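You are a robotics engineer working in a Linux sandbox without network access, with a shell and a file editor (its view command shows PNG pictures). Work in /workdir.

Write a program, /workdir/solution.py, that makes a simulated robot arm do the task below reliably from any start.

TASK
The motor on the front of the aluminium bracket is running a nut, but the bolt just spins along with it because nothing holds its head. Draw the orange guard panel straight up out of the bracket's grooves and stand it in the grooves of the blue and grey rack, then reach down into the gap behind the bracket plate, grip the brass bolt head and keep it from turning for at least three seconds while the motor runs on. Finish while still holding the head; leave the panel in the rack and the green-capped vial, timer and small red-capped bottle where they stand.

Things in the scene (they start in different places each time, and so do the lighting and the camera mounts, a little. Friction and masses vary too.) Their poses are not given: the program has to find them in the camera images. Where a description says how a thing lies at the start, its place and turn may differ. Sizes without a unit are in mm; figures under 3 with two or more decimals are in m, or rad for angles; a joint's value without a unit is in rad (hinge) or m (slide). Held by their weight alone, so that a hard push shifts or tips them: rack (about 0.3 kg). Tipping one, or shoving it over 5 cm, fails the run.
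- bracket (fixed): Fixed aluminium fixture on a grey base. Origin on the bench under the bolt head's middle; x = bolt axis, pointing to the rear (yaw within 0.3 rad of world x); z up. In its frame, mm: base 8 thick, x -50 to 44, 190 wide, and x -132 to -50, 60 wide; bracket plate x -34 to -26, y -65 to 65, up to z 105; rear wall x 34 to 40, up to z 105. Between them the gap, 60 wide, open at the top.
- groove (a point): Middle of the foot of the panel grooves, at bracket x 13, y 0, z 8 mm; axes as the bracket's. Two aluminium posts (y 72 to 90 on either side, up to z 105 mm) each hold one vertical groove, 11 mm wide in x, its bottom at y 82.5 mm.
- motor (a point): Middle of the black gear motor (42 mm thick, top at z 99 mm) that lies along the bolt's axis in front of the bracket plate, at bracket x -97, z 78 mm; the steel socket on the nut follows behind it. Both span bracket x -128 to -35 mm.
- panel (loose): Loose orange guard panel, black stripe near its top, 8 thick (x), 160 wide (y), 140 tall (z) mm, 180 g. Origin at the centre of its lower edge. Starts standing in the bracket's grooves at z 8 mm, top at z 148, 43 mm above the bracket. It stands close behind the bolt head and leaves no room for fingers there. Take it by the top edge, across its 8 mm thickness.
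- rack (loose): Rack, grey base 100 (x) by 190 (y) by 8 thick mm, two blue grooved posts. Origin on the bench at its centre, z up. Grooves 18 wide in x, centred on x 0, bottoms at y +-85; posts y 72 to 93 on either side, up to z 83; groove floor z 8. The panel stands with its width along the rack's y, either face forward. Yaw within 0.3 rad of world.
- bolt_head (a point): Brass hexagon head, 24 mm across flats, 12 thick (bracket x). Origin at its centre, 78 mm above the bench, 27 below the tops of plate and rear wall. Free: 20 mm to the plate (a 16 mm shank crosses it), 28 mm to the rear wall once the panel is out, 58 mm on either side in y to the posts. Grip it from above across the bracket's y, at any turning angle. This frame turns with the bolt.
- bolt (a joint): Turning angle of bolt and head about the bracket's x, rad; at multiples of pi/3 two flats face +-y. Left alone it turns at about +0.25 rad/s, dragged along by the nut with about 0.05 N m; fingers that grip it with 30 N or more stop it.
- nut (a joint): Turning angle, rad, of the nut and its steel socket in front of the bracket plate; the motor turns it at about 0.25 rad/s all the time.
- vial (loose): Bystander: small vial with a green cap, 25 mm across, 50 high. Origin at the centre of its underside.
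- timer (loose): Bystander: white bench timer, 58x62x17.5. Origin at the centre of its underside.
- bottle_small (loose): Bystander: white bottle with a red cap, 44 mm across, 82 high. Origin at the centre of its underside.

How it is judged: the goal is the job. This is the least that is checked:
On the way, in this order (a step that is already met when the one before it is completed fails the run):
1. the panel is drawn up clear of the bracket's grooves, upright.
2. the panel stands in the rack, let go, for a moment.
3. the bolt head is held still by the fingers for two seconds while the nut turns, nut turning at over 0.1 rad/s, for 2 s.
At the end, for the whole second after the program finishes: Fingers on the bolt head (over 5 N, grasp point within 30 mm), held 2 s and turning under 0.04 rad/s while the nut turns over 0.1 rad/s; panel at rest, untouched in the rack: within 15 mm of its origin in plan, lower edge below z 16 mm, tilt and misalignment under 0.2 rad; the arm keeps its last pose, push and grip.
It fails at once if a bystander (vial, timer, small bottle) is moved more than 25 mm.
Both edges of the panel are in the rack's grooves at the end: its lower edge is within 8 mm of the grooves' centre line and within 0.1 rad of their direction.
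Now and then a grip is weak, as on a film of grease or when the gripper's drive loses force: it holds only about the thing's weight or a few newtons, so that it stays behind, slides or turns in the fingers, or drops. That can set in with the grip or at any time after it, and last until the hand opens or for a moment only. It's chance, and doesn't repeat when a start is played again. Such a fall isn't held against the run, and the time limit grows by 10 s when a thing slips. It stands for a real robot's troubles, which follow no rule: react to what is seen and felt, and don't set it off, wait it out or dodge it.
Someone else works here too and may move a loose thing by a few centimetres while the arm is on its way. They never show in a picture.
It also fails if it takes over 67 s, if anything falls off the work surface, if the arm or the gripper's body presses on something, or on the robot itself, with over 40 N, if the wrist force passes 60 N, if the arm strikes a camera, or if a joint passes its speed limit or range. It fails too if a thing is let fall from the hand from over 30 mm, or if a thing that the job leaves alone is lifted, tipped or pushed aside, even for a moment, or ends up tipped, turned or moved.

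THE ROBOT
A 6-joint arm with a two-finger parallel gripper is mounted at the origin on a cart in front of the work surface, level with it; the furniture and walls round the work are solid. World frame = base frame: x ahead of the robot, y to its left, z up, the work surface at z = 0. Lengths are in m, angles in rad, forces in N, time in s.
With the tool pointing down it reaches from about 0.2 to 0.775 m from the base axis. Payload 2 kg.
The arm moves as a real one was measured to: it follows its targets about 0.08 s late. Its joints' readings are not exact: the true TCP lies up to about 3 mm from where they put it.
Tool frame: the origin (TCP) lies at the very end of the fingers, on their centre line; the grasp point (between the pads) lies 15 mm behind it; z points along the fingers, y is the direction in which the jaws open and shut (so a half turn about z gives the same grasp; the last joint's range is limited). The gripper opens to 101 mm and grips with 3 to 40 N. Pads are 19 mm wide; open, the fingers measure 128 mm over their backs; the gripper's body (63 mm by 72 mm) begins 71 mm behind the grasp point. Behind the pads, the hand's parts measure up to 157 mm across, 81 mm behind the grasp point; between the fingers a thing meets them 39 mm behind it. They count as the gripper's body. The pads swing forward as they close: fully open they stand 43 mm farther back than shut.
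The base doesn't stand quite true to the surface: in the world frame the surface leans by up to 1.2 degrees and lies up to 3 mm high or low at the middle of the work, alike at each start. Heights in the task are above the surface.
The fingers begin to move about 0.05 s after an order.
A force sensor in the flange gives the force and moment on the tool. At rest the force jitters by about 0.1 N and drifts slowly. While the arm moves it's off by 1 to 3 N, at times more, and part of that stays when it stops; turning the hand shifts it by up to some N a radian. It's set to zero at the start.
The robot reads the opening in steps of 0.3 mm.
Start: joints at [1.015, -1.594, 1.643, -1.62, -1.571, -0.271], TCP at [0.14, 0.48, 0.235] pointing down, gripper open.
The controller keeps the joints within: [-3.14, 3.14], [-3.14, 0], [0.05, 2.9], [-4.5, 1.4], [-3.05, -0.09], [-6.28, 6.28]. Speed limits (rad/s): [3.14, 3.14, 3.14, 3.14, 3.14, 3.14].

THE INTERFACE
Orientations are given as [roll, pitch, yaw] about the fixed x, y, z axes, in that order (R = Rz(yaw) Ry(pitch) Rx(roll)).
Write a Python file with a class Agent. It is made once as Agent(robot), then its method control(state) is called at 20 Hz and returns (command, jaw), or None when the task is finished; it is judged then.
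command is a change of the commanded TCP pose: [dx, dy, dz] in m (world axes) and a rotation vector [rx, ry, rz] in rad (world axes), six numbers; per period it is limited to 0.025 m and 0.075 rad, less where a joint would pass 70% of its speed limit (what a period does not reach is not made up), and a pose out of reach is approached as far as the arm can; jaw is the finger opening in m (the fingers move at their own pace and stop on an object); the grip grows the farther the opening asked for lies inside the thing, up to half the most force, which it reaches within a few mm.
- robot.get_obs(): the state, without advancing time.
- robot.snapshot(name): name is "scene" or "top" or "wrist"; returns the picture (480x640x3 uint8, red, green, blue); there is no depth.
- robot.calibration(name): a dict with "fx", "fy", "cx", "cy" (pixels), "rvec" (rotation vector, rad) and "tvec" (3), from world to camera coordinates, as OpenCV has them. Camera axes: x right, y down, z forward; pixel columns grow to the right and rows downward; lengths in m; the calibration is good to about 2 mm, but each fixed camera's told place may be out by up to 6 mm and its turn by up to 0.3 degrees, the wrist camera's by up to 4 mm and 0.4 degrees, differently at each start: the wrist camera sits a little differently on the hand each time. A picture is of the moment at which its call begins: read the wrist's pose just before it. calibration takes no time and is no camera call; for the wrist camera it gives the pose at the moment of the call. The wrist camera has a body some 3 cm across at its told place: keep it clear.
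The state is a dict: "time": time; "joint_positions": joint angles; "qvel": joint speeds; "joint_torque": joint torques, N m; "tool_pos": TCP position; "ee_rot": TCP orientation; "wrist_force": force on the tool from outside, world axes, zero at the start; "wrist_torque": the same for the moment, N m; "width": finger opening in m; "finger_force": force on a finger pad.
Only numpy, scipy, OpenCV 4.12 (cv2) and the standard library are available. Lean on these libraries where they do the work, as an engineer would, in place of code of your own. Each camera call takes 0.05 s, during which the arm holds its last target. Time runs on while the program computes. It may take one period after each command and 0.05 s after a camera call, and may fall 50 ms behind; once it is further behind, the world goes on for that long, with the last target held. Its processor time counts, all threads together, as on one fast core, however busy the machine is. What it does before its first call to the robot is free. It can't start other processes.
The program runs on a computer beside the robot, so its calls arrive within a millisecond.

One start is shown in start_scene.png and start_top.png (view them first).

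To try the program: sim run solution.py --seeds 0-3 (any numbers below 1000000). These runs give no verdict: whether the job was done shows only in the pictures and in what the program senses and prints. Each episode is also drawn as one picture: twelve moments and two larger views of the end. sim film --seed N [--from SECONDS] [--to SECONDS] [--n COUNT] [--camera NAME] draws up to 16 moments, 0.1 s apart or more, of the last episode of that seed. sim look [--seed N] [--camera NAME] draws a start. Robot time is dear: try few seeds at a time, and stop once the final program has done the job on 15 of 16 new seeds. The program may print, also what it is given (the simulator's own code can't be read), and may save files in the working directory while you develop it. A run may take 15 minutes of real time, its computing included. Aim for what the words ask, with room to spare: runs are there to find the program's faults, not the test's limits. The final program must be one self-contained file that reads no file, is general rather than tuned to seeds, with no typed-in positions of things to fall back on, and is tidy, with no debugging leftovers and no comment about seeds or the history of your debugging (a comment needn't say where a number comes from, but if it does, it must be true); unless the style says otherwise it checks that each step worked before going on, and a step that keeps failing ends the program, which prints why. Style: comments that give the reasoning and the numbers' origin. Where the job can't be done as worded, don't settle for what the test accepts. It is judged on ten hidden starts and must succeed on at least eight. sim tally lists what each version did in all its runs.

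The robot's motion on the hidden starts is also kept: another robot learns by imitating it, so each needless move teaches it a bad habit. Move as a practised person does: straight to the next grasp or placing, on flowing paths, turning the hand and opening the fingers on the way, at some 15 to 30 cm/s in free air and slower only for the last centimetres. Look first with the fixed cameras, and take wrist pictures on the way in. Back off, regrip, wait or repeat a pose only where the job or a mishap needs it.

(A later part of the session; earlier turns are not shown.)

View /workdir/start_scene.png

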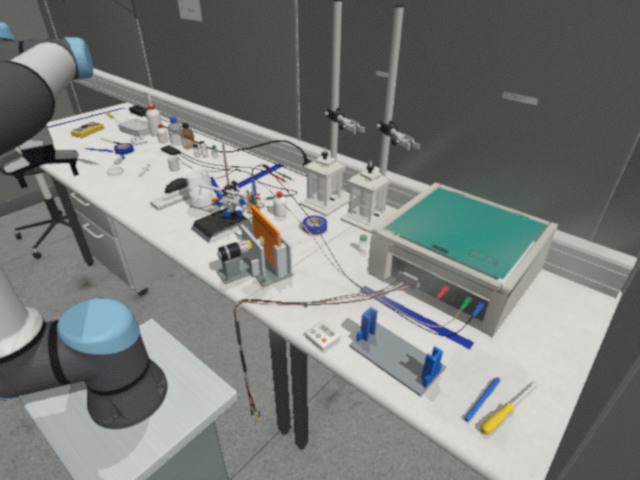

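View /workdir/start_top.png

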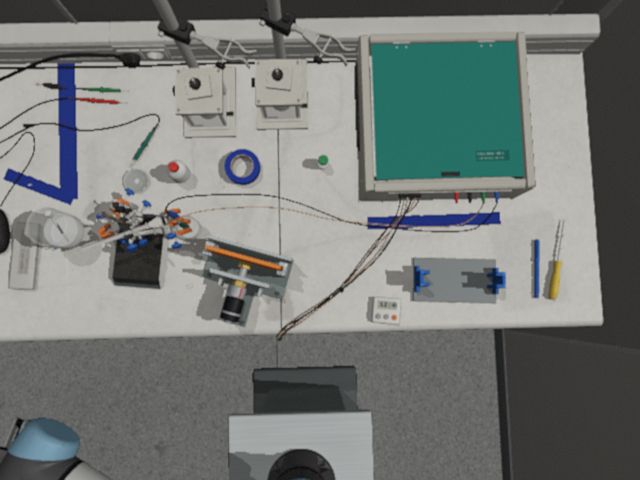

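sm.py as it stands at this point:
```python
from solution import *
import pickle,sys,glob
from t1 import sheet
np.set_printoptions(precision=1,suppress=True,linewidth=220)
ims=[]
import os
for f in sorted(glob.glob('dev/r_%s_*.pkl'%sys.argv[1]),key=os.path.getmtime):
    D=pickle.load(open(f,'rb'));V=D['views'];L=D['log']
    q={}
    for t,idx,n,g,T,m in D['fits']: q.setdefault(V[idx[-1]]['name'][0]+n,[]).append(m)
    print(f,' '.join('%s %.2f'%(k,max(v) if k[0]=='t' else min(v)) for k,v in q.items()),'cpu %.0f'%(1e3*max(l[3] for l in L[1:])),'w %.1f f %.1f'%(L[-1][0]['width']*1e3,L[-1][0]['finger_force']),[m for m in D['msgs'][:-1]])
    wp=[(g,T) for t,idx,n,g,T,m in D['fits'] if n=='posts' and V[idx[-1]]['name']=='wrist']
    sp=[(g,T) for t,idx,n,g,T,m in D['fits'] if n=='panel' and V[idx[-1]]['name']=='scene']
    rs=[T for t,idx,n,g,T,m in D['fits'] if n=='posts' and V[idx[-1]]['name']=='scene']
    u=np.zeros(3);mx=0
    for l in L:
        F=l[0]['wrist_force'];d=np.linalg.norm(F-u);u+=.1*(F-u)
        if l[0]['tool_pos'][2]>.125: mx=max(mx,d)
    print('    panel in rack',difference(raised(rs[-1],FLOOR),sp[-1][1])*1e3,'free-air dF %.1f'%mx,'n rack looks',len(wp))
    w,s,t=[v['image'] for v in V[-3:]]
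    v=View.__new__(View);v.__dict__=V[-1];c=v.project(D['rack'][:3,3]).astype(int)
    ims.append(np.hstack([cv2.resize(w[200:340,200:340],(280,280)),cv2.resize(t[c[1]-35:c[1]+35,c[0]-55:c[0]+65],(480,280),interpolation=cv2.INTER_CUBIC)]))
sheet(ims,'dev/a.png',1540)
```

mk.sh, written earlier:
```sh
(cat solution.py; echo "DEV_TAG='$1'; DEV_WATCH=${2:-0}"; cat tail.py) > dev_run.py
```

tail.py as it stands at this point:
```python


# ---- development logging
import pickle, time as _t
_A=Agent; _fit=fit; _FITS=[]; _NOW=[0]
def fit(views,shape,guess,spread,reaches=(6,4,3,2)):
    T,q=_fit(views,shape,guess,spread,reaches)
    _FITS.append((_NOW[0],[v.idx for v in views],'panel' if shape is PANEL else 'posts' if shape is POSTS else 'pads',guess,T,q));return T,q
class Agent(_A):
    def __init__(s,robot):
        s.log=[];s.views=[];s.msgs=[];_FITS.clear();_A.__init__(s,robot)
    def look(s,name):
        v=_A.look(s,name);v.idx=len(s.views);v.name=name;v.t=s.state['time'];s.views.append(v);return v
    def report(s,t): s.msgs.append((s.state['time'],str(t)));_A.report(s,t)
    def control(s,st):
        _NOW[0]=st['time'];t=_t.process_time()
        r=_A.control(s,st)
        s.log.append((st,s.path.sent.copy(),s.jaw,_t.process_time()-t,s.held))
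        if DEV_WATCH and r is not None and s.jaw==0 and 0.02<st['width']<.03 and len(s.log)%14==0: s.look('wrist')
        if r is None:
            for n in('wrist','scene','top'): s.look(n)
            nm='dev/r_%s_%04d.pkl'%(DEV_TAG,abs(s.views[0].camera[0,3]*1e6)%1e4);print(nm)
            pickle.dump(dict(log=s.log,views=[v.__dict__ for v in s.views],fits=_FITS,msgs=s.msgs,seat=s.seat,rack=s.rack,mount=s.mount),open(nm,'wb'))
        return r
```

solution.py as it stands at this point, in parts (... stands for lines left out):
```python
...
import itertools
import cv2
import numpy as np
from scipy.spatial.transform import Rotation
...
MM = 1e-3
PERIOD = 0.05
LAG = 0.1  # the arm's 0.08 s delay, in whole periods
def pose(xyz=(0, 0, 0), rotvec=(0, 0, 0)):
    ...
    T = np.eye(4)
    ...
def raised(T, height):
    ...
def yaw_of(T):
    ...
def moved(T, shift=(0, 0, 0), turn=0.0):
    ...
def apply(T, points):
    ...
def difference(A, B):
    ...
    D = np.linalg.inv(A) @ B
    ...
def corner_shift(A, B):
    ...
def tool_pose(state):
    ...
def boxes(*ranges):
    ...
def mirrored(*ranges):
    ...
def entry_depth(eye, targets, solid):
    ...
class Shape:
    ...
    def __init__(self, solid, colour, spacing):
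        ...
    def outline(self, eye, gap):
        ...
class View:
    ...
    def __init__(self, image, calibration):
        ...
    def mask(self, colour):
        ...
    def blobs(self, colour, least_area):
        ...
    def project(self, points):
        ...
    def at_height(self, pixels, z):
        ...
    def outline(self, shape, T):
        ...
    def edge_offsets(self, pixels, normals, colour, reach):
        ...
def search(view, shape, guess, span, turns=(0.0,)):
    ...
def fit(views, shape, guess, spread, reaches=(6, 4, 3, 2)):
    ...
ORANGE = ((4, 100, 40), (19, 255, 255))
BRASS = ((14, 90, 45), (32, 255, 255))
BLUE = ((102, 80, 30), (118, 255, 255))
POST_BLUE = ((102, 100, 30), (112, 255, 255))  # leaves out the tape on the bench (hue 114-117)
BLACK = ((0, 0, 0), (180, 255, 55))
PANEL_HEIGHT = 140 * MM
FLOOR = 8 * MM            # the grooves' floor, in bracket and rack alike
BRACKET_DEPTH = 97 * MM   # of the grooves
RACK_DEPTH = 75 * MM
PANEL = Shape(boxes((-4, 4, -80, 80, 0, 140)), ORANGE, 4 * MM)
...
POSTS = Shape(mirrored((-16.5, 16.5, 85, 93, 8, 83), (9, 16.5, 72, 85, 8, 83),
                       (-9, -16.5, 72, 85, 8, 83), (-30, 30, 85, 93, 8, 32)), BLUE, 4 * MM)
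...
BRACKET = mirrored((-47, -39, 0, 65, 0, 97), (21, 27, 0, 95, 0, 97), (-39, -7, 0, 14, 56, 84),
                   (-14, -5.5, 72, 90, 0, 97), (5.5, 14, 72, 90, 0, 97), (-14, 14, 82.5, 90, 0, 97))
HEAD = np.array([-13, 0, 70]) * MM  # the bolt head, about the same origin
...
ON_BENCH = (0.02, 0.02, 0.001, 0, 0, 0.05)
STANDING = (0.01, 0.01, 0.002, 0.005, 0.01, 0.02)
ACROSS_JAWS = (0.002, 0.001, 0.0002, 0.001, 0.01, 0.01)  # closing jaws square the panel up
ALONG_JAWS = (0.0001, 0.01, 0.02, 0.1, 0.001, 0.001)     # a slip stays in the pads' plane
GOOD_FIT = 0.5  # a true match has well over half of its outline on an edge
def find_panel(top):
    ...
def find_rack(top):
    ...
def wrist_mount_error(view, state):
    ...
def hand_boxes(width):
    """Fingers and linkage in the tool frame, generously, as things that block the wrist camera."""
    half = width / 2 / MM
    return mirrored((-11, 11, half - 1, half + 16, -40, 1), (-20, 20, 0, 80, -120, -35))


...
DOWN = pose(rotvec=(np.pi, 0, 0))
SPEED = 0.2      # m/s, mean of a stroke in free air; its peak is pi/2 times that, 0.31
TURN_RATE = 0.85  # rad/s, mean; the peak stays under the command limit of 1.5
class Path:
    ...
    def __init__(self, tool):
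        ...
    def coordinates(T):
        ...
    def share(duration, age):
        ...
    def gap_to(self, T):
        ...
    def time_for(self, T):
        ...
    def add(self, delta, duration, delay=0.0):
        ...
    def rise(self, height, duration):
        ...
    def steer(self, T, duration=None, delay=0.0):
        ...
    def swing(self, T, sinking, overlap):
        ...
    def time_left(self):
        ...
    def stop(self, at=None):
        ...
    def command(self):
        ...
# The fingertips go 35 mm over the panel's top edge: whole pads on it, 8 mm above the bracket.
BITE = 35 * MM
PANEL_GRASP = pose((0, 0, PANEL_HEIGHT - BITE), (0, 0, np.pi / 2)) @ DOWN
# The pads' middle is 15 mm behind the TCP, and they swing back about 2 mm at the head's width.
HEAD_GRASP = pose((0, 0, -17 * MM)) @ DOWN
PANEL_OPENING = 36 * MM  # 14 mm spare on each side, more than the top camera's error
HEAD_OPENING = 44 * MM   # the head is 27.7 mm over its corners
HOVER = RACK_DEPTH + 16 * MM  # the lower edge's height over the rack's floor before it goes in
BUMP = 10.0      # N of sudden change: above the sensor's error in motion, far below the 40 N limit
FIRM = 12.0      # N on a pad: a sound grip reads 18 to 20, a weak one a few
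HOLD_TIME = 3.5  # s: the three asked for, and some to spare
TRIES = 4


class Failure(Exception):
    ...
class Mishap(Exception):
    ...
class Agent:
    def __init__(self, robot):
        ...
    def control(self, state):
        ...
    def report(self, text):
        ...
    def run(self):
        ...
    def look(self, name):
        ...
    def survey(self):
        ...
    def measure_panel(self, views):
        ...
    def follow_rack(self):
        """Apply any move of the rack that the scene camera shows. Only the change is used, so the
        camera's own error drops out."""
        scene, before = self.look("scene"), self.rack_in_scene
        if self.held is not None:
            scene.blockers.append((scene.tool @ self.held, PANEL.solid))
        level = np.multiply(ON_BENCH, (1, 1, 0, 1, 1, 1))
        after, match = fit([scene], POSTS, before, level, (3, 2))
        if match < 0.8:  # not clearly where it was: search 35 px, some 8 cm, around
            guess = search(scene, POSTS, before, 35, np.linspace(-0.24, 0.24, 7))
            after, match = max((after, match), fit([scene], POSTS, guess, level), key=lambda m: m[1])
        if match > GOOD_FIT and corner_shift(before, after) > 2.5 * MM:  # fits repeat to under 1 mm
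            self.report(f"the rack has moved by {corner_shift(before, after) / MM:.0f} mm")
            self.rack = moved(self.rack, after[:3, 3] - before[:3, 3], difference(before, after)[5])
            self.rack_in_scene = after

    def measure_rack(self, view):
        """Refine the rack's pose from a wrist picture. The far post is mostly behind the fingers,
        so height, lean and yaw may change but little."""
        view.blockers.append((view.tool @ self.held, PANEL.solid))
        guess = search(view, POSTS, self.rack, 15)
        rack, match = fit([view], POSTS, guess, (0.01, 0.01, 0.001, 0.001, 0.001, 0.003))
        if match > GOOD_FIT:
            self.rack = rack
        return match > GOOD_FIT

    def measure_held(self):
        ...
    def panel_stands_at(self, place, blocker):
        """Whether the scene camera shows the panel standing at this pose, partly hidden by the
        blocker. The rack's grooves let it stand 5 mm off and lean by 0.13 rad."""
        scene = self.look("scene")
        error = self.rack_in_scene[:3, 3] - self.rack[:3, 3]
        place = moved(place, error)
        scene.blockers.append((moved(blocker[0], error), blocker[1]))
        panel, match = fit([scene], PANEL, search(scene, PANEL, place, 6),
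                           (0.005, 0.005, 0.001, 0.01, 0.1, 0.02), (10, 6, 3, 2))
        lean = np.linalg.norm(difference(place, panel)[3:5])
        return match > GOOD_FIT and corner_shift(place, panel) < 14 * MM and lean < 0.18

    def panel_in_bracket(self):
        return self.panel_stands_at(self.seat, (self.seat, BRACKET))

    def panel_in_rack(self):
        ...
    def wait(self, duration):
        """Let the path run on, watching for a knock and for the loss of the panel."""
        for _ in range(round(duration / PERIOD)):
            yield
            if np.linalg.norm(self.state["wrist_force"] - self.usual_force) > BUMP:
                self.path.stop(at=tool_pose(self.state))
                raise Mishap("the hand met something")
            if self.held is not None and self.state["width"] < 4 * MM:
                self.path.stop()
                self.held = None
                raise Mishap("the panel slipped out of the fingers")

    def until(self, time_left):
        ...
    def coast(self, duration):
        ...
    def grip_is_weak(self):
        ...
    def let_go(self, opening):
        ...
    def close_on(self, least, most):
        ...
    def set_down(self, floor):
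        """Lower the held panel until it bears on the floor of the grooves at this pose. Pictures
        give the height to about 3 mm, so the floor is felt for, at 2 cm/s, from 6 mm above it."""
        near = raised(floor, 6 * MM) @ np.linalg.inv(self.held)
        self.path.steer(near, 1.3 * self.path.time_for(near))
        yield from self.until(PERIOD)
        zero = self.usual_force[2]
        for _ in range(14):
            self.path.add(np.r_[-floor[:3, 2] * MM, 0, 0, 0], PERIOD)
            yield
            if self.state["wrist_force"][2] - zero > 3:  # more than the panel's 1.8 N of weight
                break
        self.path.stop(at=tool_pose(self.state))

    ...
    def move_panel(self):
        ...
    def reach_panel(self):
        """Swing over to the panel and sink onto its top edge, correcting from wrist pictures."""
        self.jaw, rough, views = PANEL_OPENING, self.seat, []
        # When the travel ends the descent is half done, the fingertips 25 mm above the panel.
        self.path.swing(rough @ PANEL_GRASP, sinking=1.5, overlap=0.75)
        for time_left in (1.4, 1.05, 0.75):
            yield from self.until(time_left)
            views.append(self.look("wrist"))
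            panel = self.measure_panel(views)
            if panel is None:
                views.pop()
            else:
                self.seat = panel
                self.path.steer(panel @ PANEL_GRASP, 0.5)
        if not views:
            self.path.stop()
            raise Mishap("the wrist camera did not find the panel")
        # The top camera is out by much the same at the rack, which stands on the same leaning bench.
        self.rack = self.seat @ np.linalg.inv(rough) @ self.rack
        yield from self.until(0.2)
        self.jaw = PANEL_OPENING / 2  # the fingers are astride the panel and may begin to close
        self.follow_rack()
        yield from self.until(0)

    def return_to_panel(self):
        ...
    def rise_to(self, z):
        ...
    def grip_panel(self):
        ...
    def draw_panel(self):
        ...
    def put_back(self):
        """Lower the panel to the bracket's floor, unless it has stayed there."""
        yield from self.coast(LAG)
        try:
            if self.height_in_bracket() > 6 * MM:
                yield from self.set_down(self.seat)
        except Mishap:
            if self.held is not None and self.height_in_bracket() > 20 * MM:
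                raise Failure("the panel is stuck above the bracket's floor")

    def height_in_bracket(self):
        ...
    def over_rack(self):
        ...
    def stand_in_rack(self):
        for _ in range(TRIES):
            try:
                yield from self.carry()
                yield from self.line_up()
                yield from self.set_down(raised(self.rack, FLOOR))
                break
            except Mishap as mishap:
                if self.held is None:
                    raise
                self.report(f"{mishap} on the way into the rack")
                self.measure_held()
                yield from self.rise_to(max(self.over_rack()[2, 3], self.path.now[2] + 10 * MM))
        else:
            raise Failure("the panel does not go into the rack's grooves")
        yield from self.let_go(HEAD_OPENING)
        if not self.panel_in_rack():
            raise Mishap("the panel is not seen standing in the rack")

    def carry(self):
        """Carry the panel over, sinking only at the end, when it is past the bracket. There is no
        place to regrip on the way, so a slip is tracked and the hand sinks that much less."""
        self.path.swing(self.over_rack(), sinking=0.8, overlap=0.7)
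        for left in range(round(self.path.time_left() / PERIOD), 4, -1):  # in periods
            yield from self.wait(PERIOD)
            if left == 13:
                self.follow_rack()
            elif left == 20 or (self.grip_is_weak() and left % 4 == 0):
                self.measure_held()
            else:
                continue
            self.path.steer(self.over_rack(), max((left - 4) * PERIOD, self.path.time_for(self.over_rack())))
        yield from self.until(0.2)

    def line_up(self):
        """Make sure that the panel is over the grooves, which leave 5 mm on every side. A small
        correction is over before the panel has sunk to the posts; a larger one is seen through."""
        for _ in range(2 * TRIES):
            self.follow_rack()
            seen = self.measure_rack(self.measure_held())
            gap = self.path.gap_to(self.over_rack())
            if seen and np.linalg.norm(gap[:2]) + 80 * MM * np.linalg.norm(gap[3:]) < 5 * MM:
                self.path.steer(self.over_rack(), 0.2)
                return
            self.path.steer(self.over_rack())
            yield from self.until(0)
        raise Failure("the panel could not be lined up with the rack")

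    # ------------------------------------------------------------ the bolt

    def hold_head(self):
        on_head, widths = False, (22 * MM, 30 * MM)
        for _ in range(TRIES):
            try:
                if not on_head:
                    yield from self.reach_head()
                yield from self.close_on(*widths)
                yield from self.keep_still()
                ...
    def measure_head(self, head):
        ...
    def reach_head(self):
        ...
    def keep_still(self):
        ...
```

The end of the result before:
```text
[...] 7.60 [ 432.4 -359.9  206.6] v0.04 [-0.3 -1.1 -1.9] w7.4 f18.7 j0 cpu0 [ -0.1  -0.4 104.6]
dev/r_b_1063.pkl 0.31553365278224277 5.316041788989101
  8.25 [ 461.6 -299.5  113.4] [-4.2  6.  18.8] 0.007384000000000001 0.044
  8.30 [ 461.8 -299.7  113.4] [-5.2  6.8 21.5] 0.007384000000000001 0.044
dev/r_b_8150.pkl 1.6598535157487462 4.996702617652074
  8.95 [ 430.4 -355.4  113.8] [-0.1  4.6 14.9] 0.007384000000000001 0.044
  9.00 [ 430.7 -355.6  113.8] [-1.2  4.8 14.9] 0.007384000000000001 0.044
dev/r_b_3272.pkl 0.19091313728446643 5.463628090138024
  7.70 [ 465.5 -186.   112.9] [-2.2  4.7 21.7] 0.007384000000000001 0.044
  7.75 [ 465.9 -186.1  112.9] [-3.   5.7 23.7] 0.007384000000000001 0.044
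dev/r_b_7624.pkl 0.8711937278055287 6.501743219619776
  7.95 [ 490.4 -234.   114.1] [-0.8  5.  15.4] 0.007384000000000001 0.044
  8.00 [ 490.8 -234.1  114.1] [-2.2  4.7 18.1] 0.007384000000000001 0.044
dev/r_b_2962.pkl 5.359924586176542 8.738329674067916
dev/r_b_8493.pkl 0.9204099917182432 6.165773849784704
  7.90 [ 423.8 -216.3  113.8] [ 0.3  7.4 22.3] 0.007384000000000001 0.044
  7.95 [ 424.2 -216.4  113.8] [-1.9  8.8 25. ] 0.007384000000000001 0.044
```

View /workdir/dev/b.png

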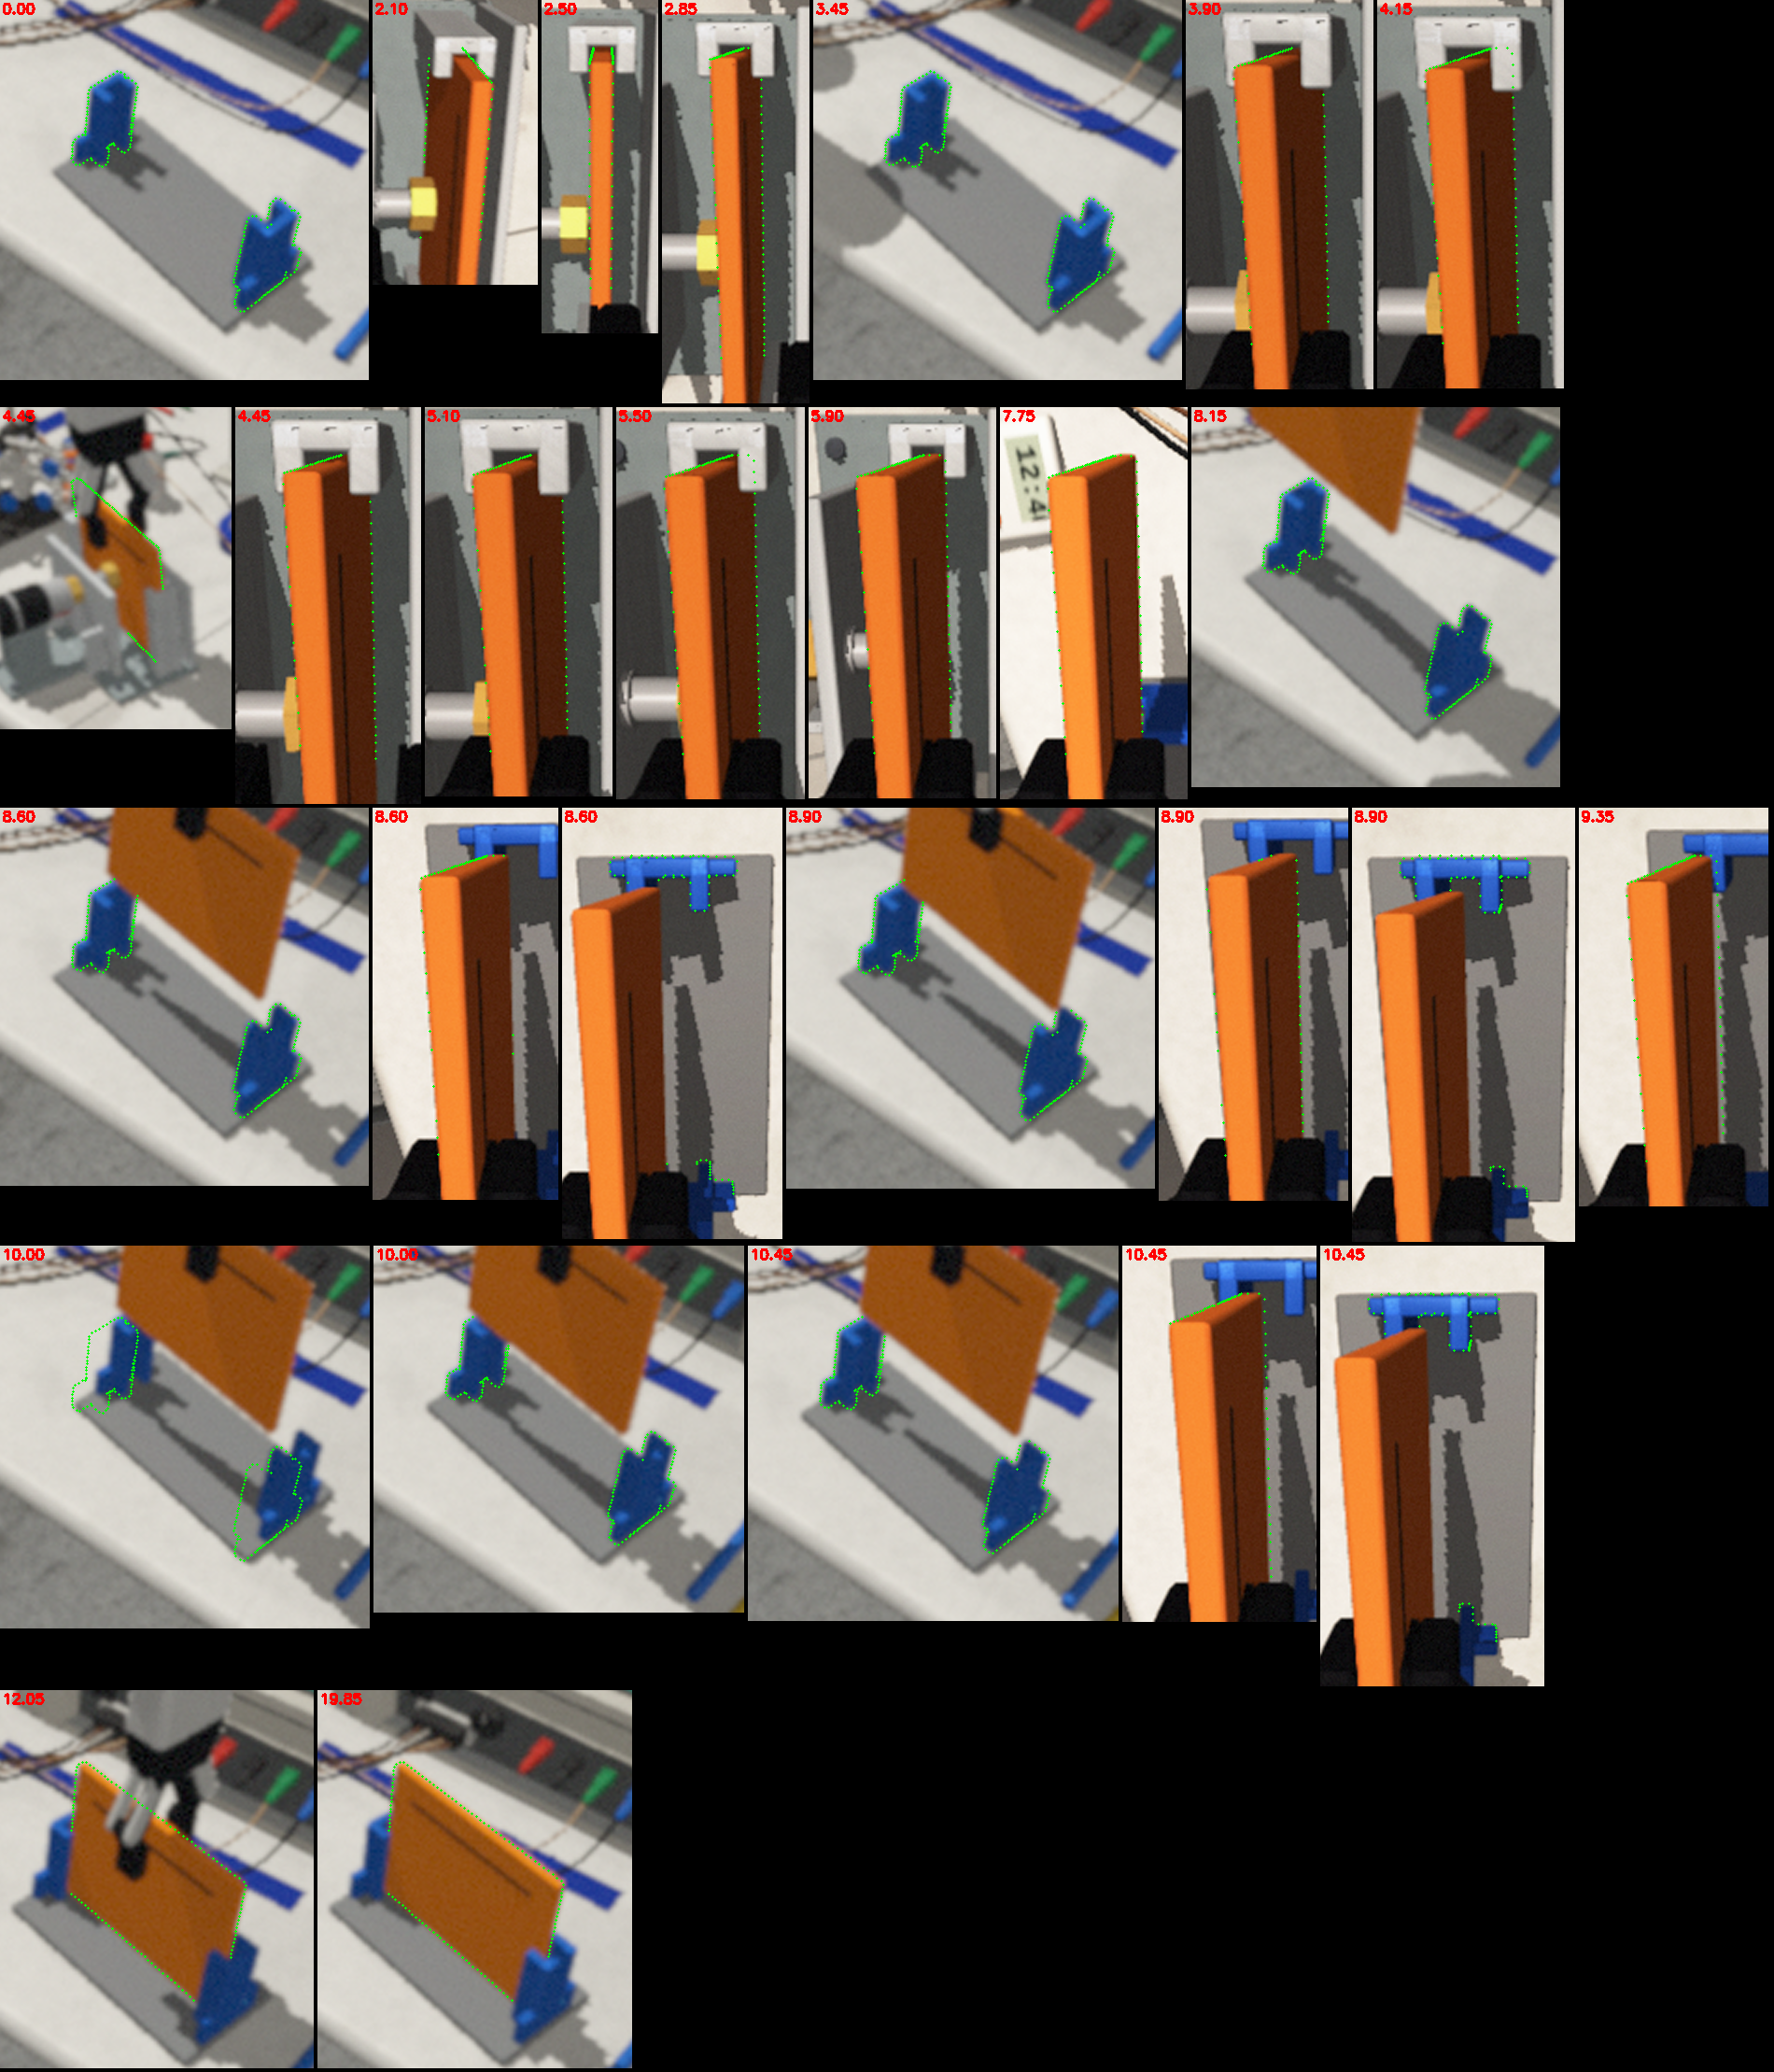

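```bash
cd /workdir; cat > ed.py <<'E'
s=open('solution.py').read()
def rep(a,b):
    global s
    assert s.count(a)==1,a
    s=s.replace(a,b)
rep('''        # The top camera is out by much the same at the rack, which stands on the same leaning bench.
        self.rack = self.seat @ np.linalg.inv(rough) @ self.rack
''','''        # The top camera is out by much the same at the rack, which stands on the same leaning
        # bench. The yaw is not passed on: the top camera sees the rack's better than the panel's.
        unturned = moved(self.seat, turn=-difference(rough, self.seat)[5])
        self.rack = unturned @ np.linalg.inv(rough) @ self.rack
''')
rep('''                self.path.stop(at=tool_pose(self.state))
                raise Mishap("the hand met something")''','''                self.path.stop(at=tool_pose(self.state))
                yield from self.coast(LAG)  # the stop goes out before any picture can delay it
                raise Mishap("the hand met something")''')
rep('''        give the height to about 3 mm, so the floor is felt for, at 2 cm/s, from 6 mm above it."""
        near = raised(floor, 6 * MM) @ np.linalg.inv(self.held)''','''        give the height to about 2 mm, so the floor is felt for, at 1.2 cm/s, from 3 mm above it."""
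        near = raised(floor, 3 * MM) @ np.linalg.inv(self.held)''')
rep("np.r_[-floor[:3, 2] * MM, 0, 0, 0]","np.r_[-floor[:3, 2] * 0.6 * MM, 0, 0, 0]")
rep("HOVER = RACK_DEPTH + 16 * MM","HOVER = RACK_DEPTH + 12 * MM")
rep('''        """Apply any move of the rack that the scene camera shows. Only the change is used, so the
        camera's own error drops out."""''','''        """Apply any move of the rack that the scene camera shows, and tell whether there was one.
        Only the change is used, so the camera's own error drops out."""''')
rep('''        if match > GOOD_FIT and corner_shift(before, after) > 2.5 * MM:  # fits repeat to under 1 mm
''','''        has_moved = match > GOOD_FIT and corner_shift(before, after) > 2.5 * MM  # fits repeat to 1 mm
        if has_moved:
''')
rep('''            self.rack_in_scene = after
''','''            self.rack_in_scene = after
        return has_moved
''')
rep("0.001, 0.001, 0.001, 0.003))","0.001, 0.001, 0.001, 0.004))")
rep('''                yield from self.line_up()
''','''                yield from self.line_up()
                yield from self.enter_grooves()
''')
rep('''80 * MM * np.linalg.norm(gap[3:]) < 5 * MM:
                self.path.steer(self.over_rack(), 0.2)''','''80 * MM * np.linalg.norm(gap[3:]) < 7 * MM:
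                self.path.steer(self.over_rack(), 0.25)''')
rep('''        raise Failure("the panel could not be lined up with the rack")
''','''        raise Failure("the panel could not be lined up with the rack")

    def enter_grooves(self):
        """Sink past the tops of the posts at 3 cm/s, with a last look on the way: the rack may be
        moved at any moment, and the arm is too stiff to meet a post any faster."""
        for period in range(12):  # from 12 mm above the tops to 6 mm below
            self.path.add(np.r_[-self.rack[:3, 2] * 1.5 * MM, 0, 0, 0], PERIOD)
            yield from self.wait(PERIOD)
            if period == 5 and self.follow_rack():
                self.path.stop()
                raise Mishap("the grooves moved away")
''')
rep('''        scene.blockers.append((moved(blocker[0], error), blocker[1]))
''','''        hand = scene.tool, hand_boxes(self.state["width"])
        scene.blockers += [(moved(T, error), solid) for T, solid in (blocker, hand)]
''')
rep('''        blocker. The rack's''','''        hand and the blocker. The rack's''')
rep('''        return self.panel_stands_at(self.seat, (self.seat, BRACKET))
''','''        return (self.measure_panel([self.look("wrist")]) is not None
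                or self.panel_stands_at(self.seat, (self.seat, BRACKET)))
''')
rep("as things that block the wrist camera.","as things that block a camera's view.")
rep('''            self.path.steer(self.over_rack(), max((left - 4) * PERIOD, self.path.time_for(self.over_rack())))
''','''            goal = self.over_rack()
            self.path.steer(goal, max((left - 4) * PERIOD, self.path.time_for(goal)))
''')
rep('''        yield from self.coast(LAG)
        try:''','''        yield from self.coast(LAG)  # the arm comes to rest
        try:''')
open('solution.py','w').write(s)
t=open('tail.py').read()
t=t.replace("        if r is None:\n","        if r is not None: r=INJECT(s,st,r)\n        if r is None:\n")
t+='''
def INJECT(s,st,r): return r
'''
open('tail.py','w').write(t)
E
python3 ed.py; sh mk.sh c 0; sim run dev_run.py --seeds 2-3
sh mk.sh i 0; cat >> dev_run.py <<'E'
_S={}
def INJECT(s,st,r):
    # test only: let go briefly high in the lift, briefly in mid carry, and on the bolt
    p=st['tool_pos']
    def pulse(k,n,j):
        if _S.get(k,0)<n:
            _S[k]=_S.get(k,0)+1;print('inject',k,st['time']);return r[0],j
        return r
    if s.held is not None and p[2]>.17 and _S.get('a',0)<2: return pulse('a',2,.0084)
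    if s.held is not None and p[1]<-.05 and _S.get('b',0)<2: return pulse('b',2,.0080)
    if s.jaw==0 and p[2]<.08 and st['finger_force']>15:
        _S['n']=_S.get('n',0)+1
        if _S['n']>30: return pulse('c',3,st['width']+.001)
    return r
E
sim run dev_run.py --seeds 8-9; python3 sm.py c; python3 sm.py i
```

```text
seed 2: ran (20.2 s)
  peaks (forces smoothed over 0.04 s; joint_speed as a share of its limit): {'wrist_N': 5.85, 'joint_speed': 0.5}; upsets: ['rack was moved 19 mm at 7.7 s']
  printed:
     7.80 s  the rack has moved by 20 mm
     7.80 s  the grooves moved away on the way into the rack
    18.70 s  done: the panel stands in the rack and the bolt head is held
    dev/r_c_2962.pkl
seed 3: ran (18.5 s)
  peaks (forces smoothed over 0.04 s; joint_speed as a share of its limit): {'wrist_N': 12.42, 'joint_speed': 0.59}; upsets: ['rack was moved 25 mm at 6.4 s']
  printed:
     6.90 s  the rack has moved by 25 mm
    17.00 s  done: the panel stands in the rack and the bolt head is held
    dev/r_c_8150.pkl
seed 2 drawn, picture: /workdir/pics/film_18_2.png
seed 3 drawn, picture: /workdir/pics/film_18_3.png
2 run
seed 8: ran (1.65 s)
  peaks (forces smoothed over 0.04 s; joint_speed as a share of its limit): {'wrist_N': 0.03, 'joint_speed': 0.0}
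  printed:
     0.00 s  giving up: the top camera shows no panel
    dev/r_i_2047.pkl
seed 9: ran (25.55 s)
  peaks (forces smoothed over 0.04 s; joint_speed as a share of its limit): {'wrist_N': 9.14, 'joint_speed': 0.46}; upsets: ['rack was moved 22 mm at 10.9 s']
  printed:
    inject a 4.9
    inject a 4.95
     5.25 s  the panel is slipping in the fingers
    inject b 8.55
    inject b 8.6
    11.20 s  the hand met something on the way into the rack
    11.85 s  the rack has moved by 5 mm
    inject c 19.55
    inject c 19.6
    19.65 s  the grip on the bolt head gave way
    inject c 20.05
    20.15 s  the grip on the bolt head gave way
    24.05 s  done: the panel stands in the rack and the bolt head is held
    dev/r_i_0841.pkl
seed 9 drawn, picture: /workdir/pics/film_20_9.png
2 run
dev/r_c_8150.pkl tpanel 0.83 tposts 0.91 sposts 0.05 wpads 0.50 wpanel 0.91 wposts 0.85 spanel 0.97 cpu 38 w 25.6 f 18.0 [(6.9, 'the rack has moved by 25 mm')]
    panel in rack [  3.7   1.3  -0.4 -13.2   2.8 -11.2] free-air dF 4.0 n rack looks 2
dev/r_c_2962.pkl tpanel 0.86 tposts 0.86 sposts 0.24 wpads 0.49 wpanel 0.76 wposts 0.89 spanel 0.98 cpu 43 w 23.9 f 18.0 [(7.8, 'the rack has moved by 20 mm'), (7.8, 'the grooves moved away on the way into the rack')]
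    panel in rack [  1.2   0.6  -0.5 -18.6  -7.8 -16. ] free-air dF 7.6 n rack looks 2
Traceback (most recent call last):
  File "/workdir/sm.py", line 11, in <module>
    print(f,' '.join('%s %.2f'%(k,max(v) if k[0]=='t' else min(v)) for k,v in q.items()),'cpu %.0f'%(1e3*max(l[3] for l in L[1:])),'w %.1f f %.1f'%(L[-1][0]['width']*1e3,L[-1][0]['finger_force']),[m for m in D['msgs'][:-1]])
                                                                                                         ~~~^^^^^^^^^^^^^^^^^^^^^
ValueError: max() iterable argument is empty
```

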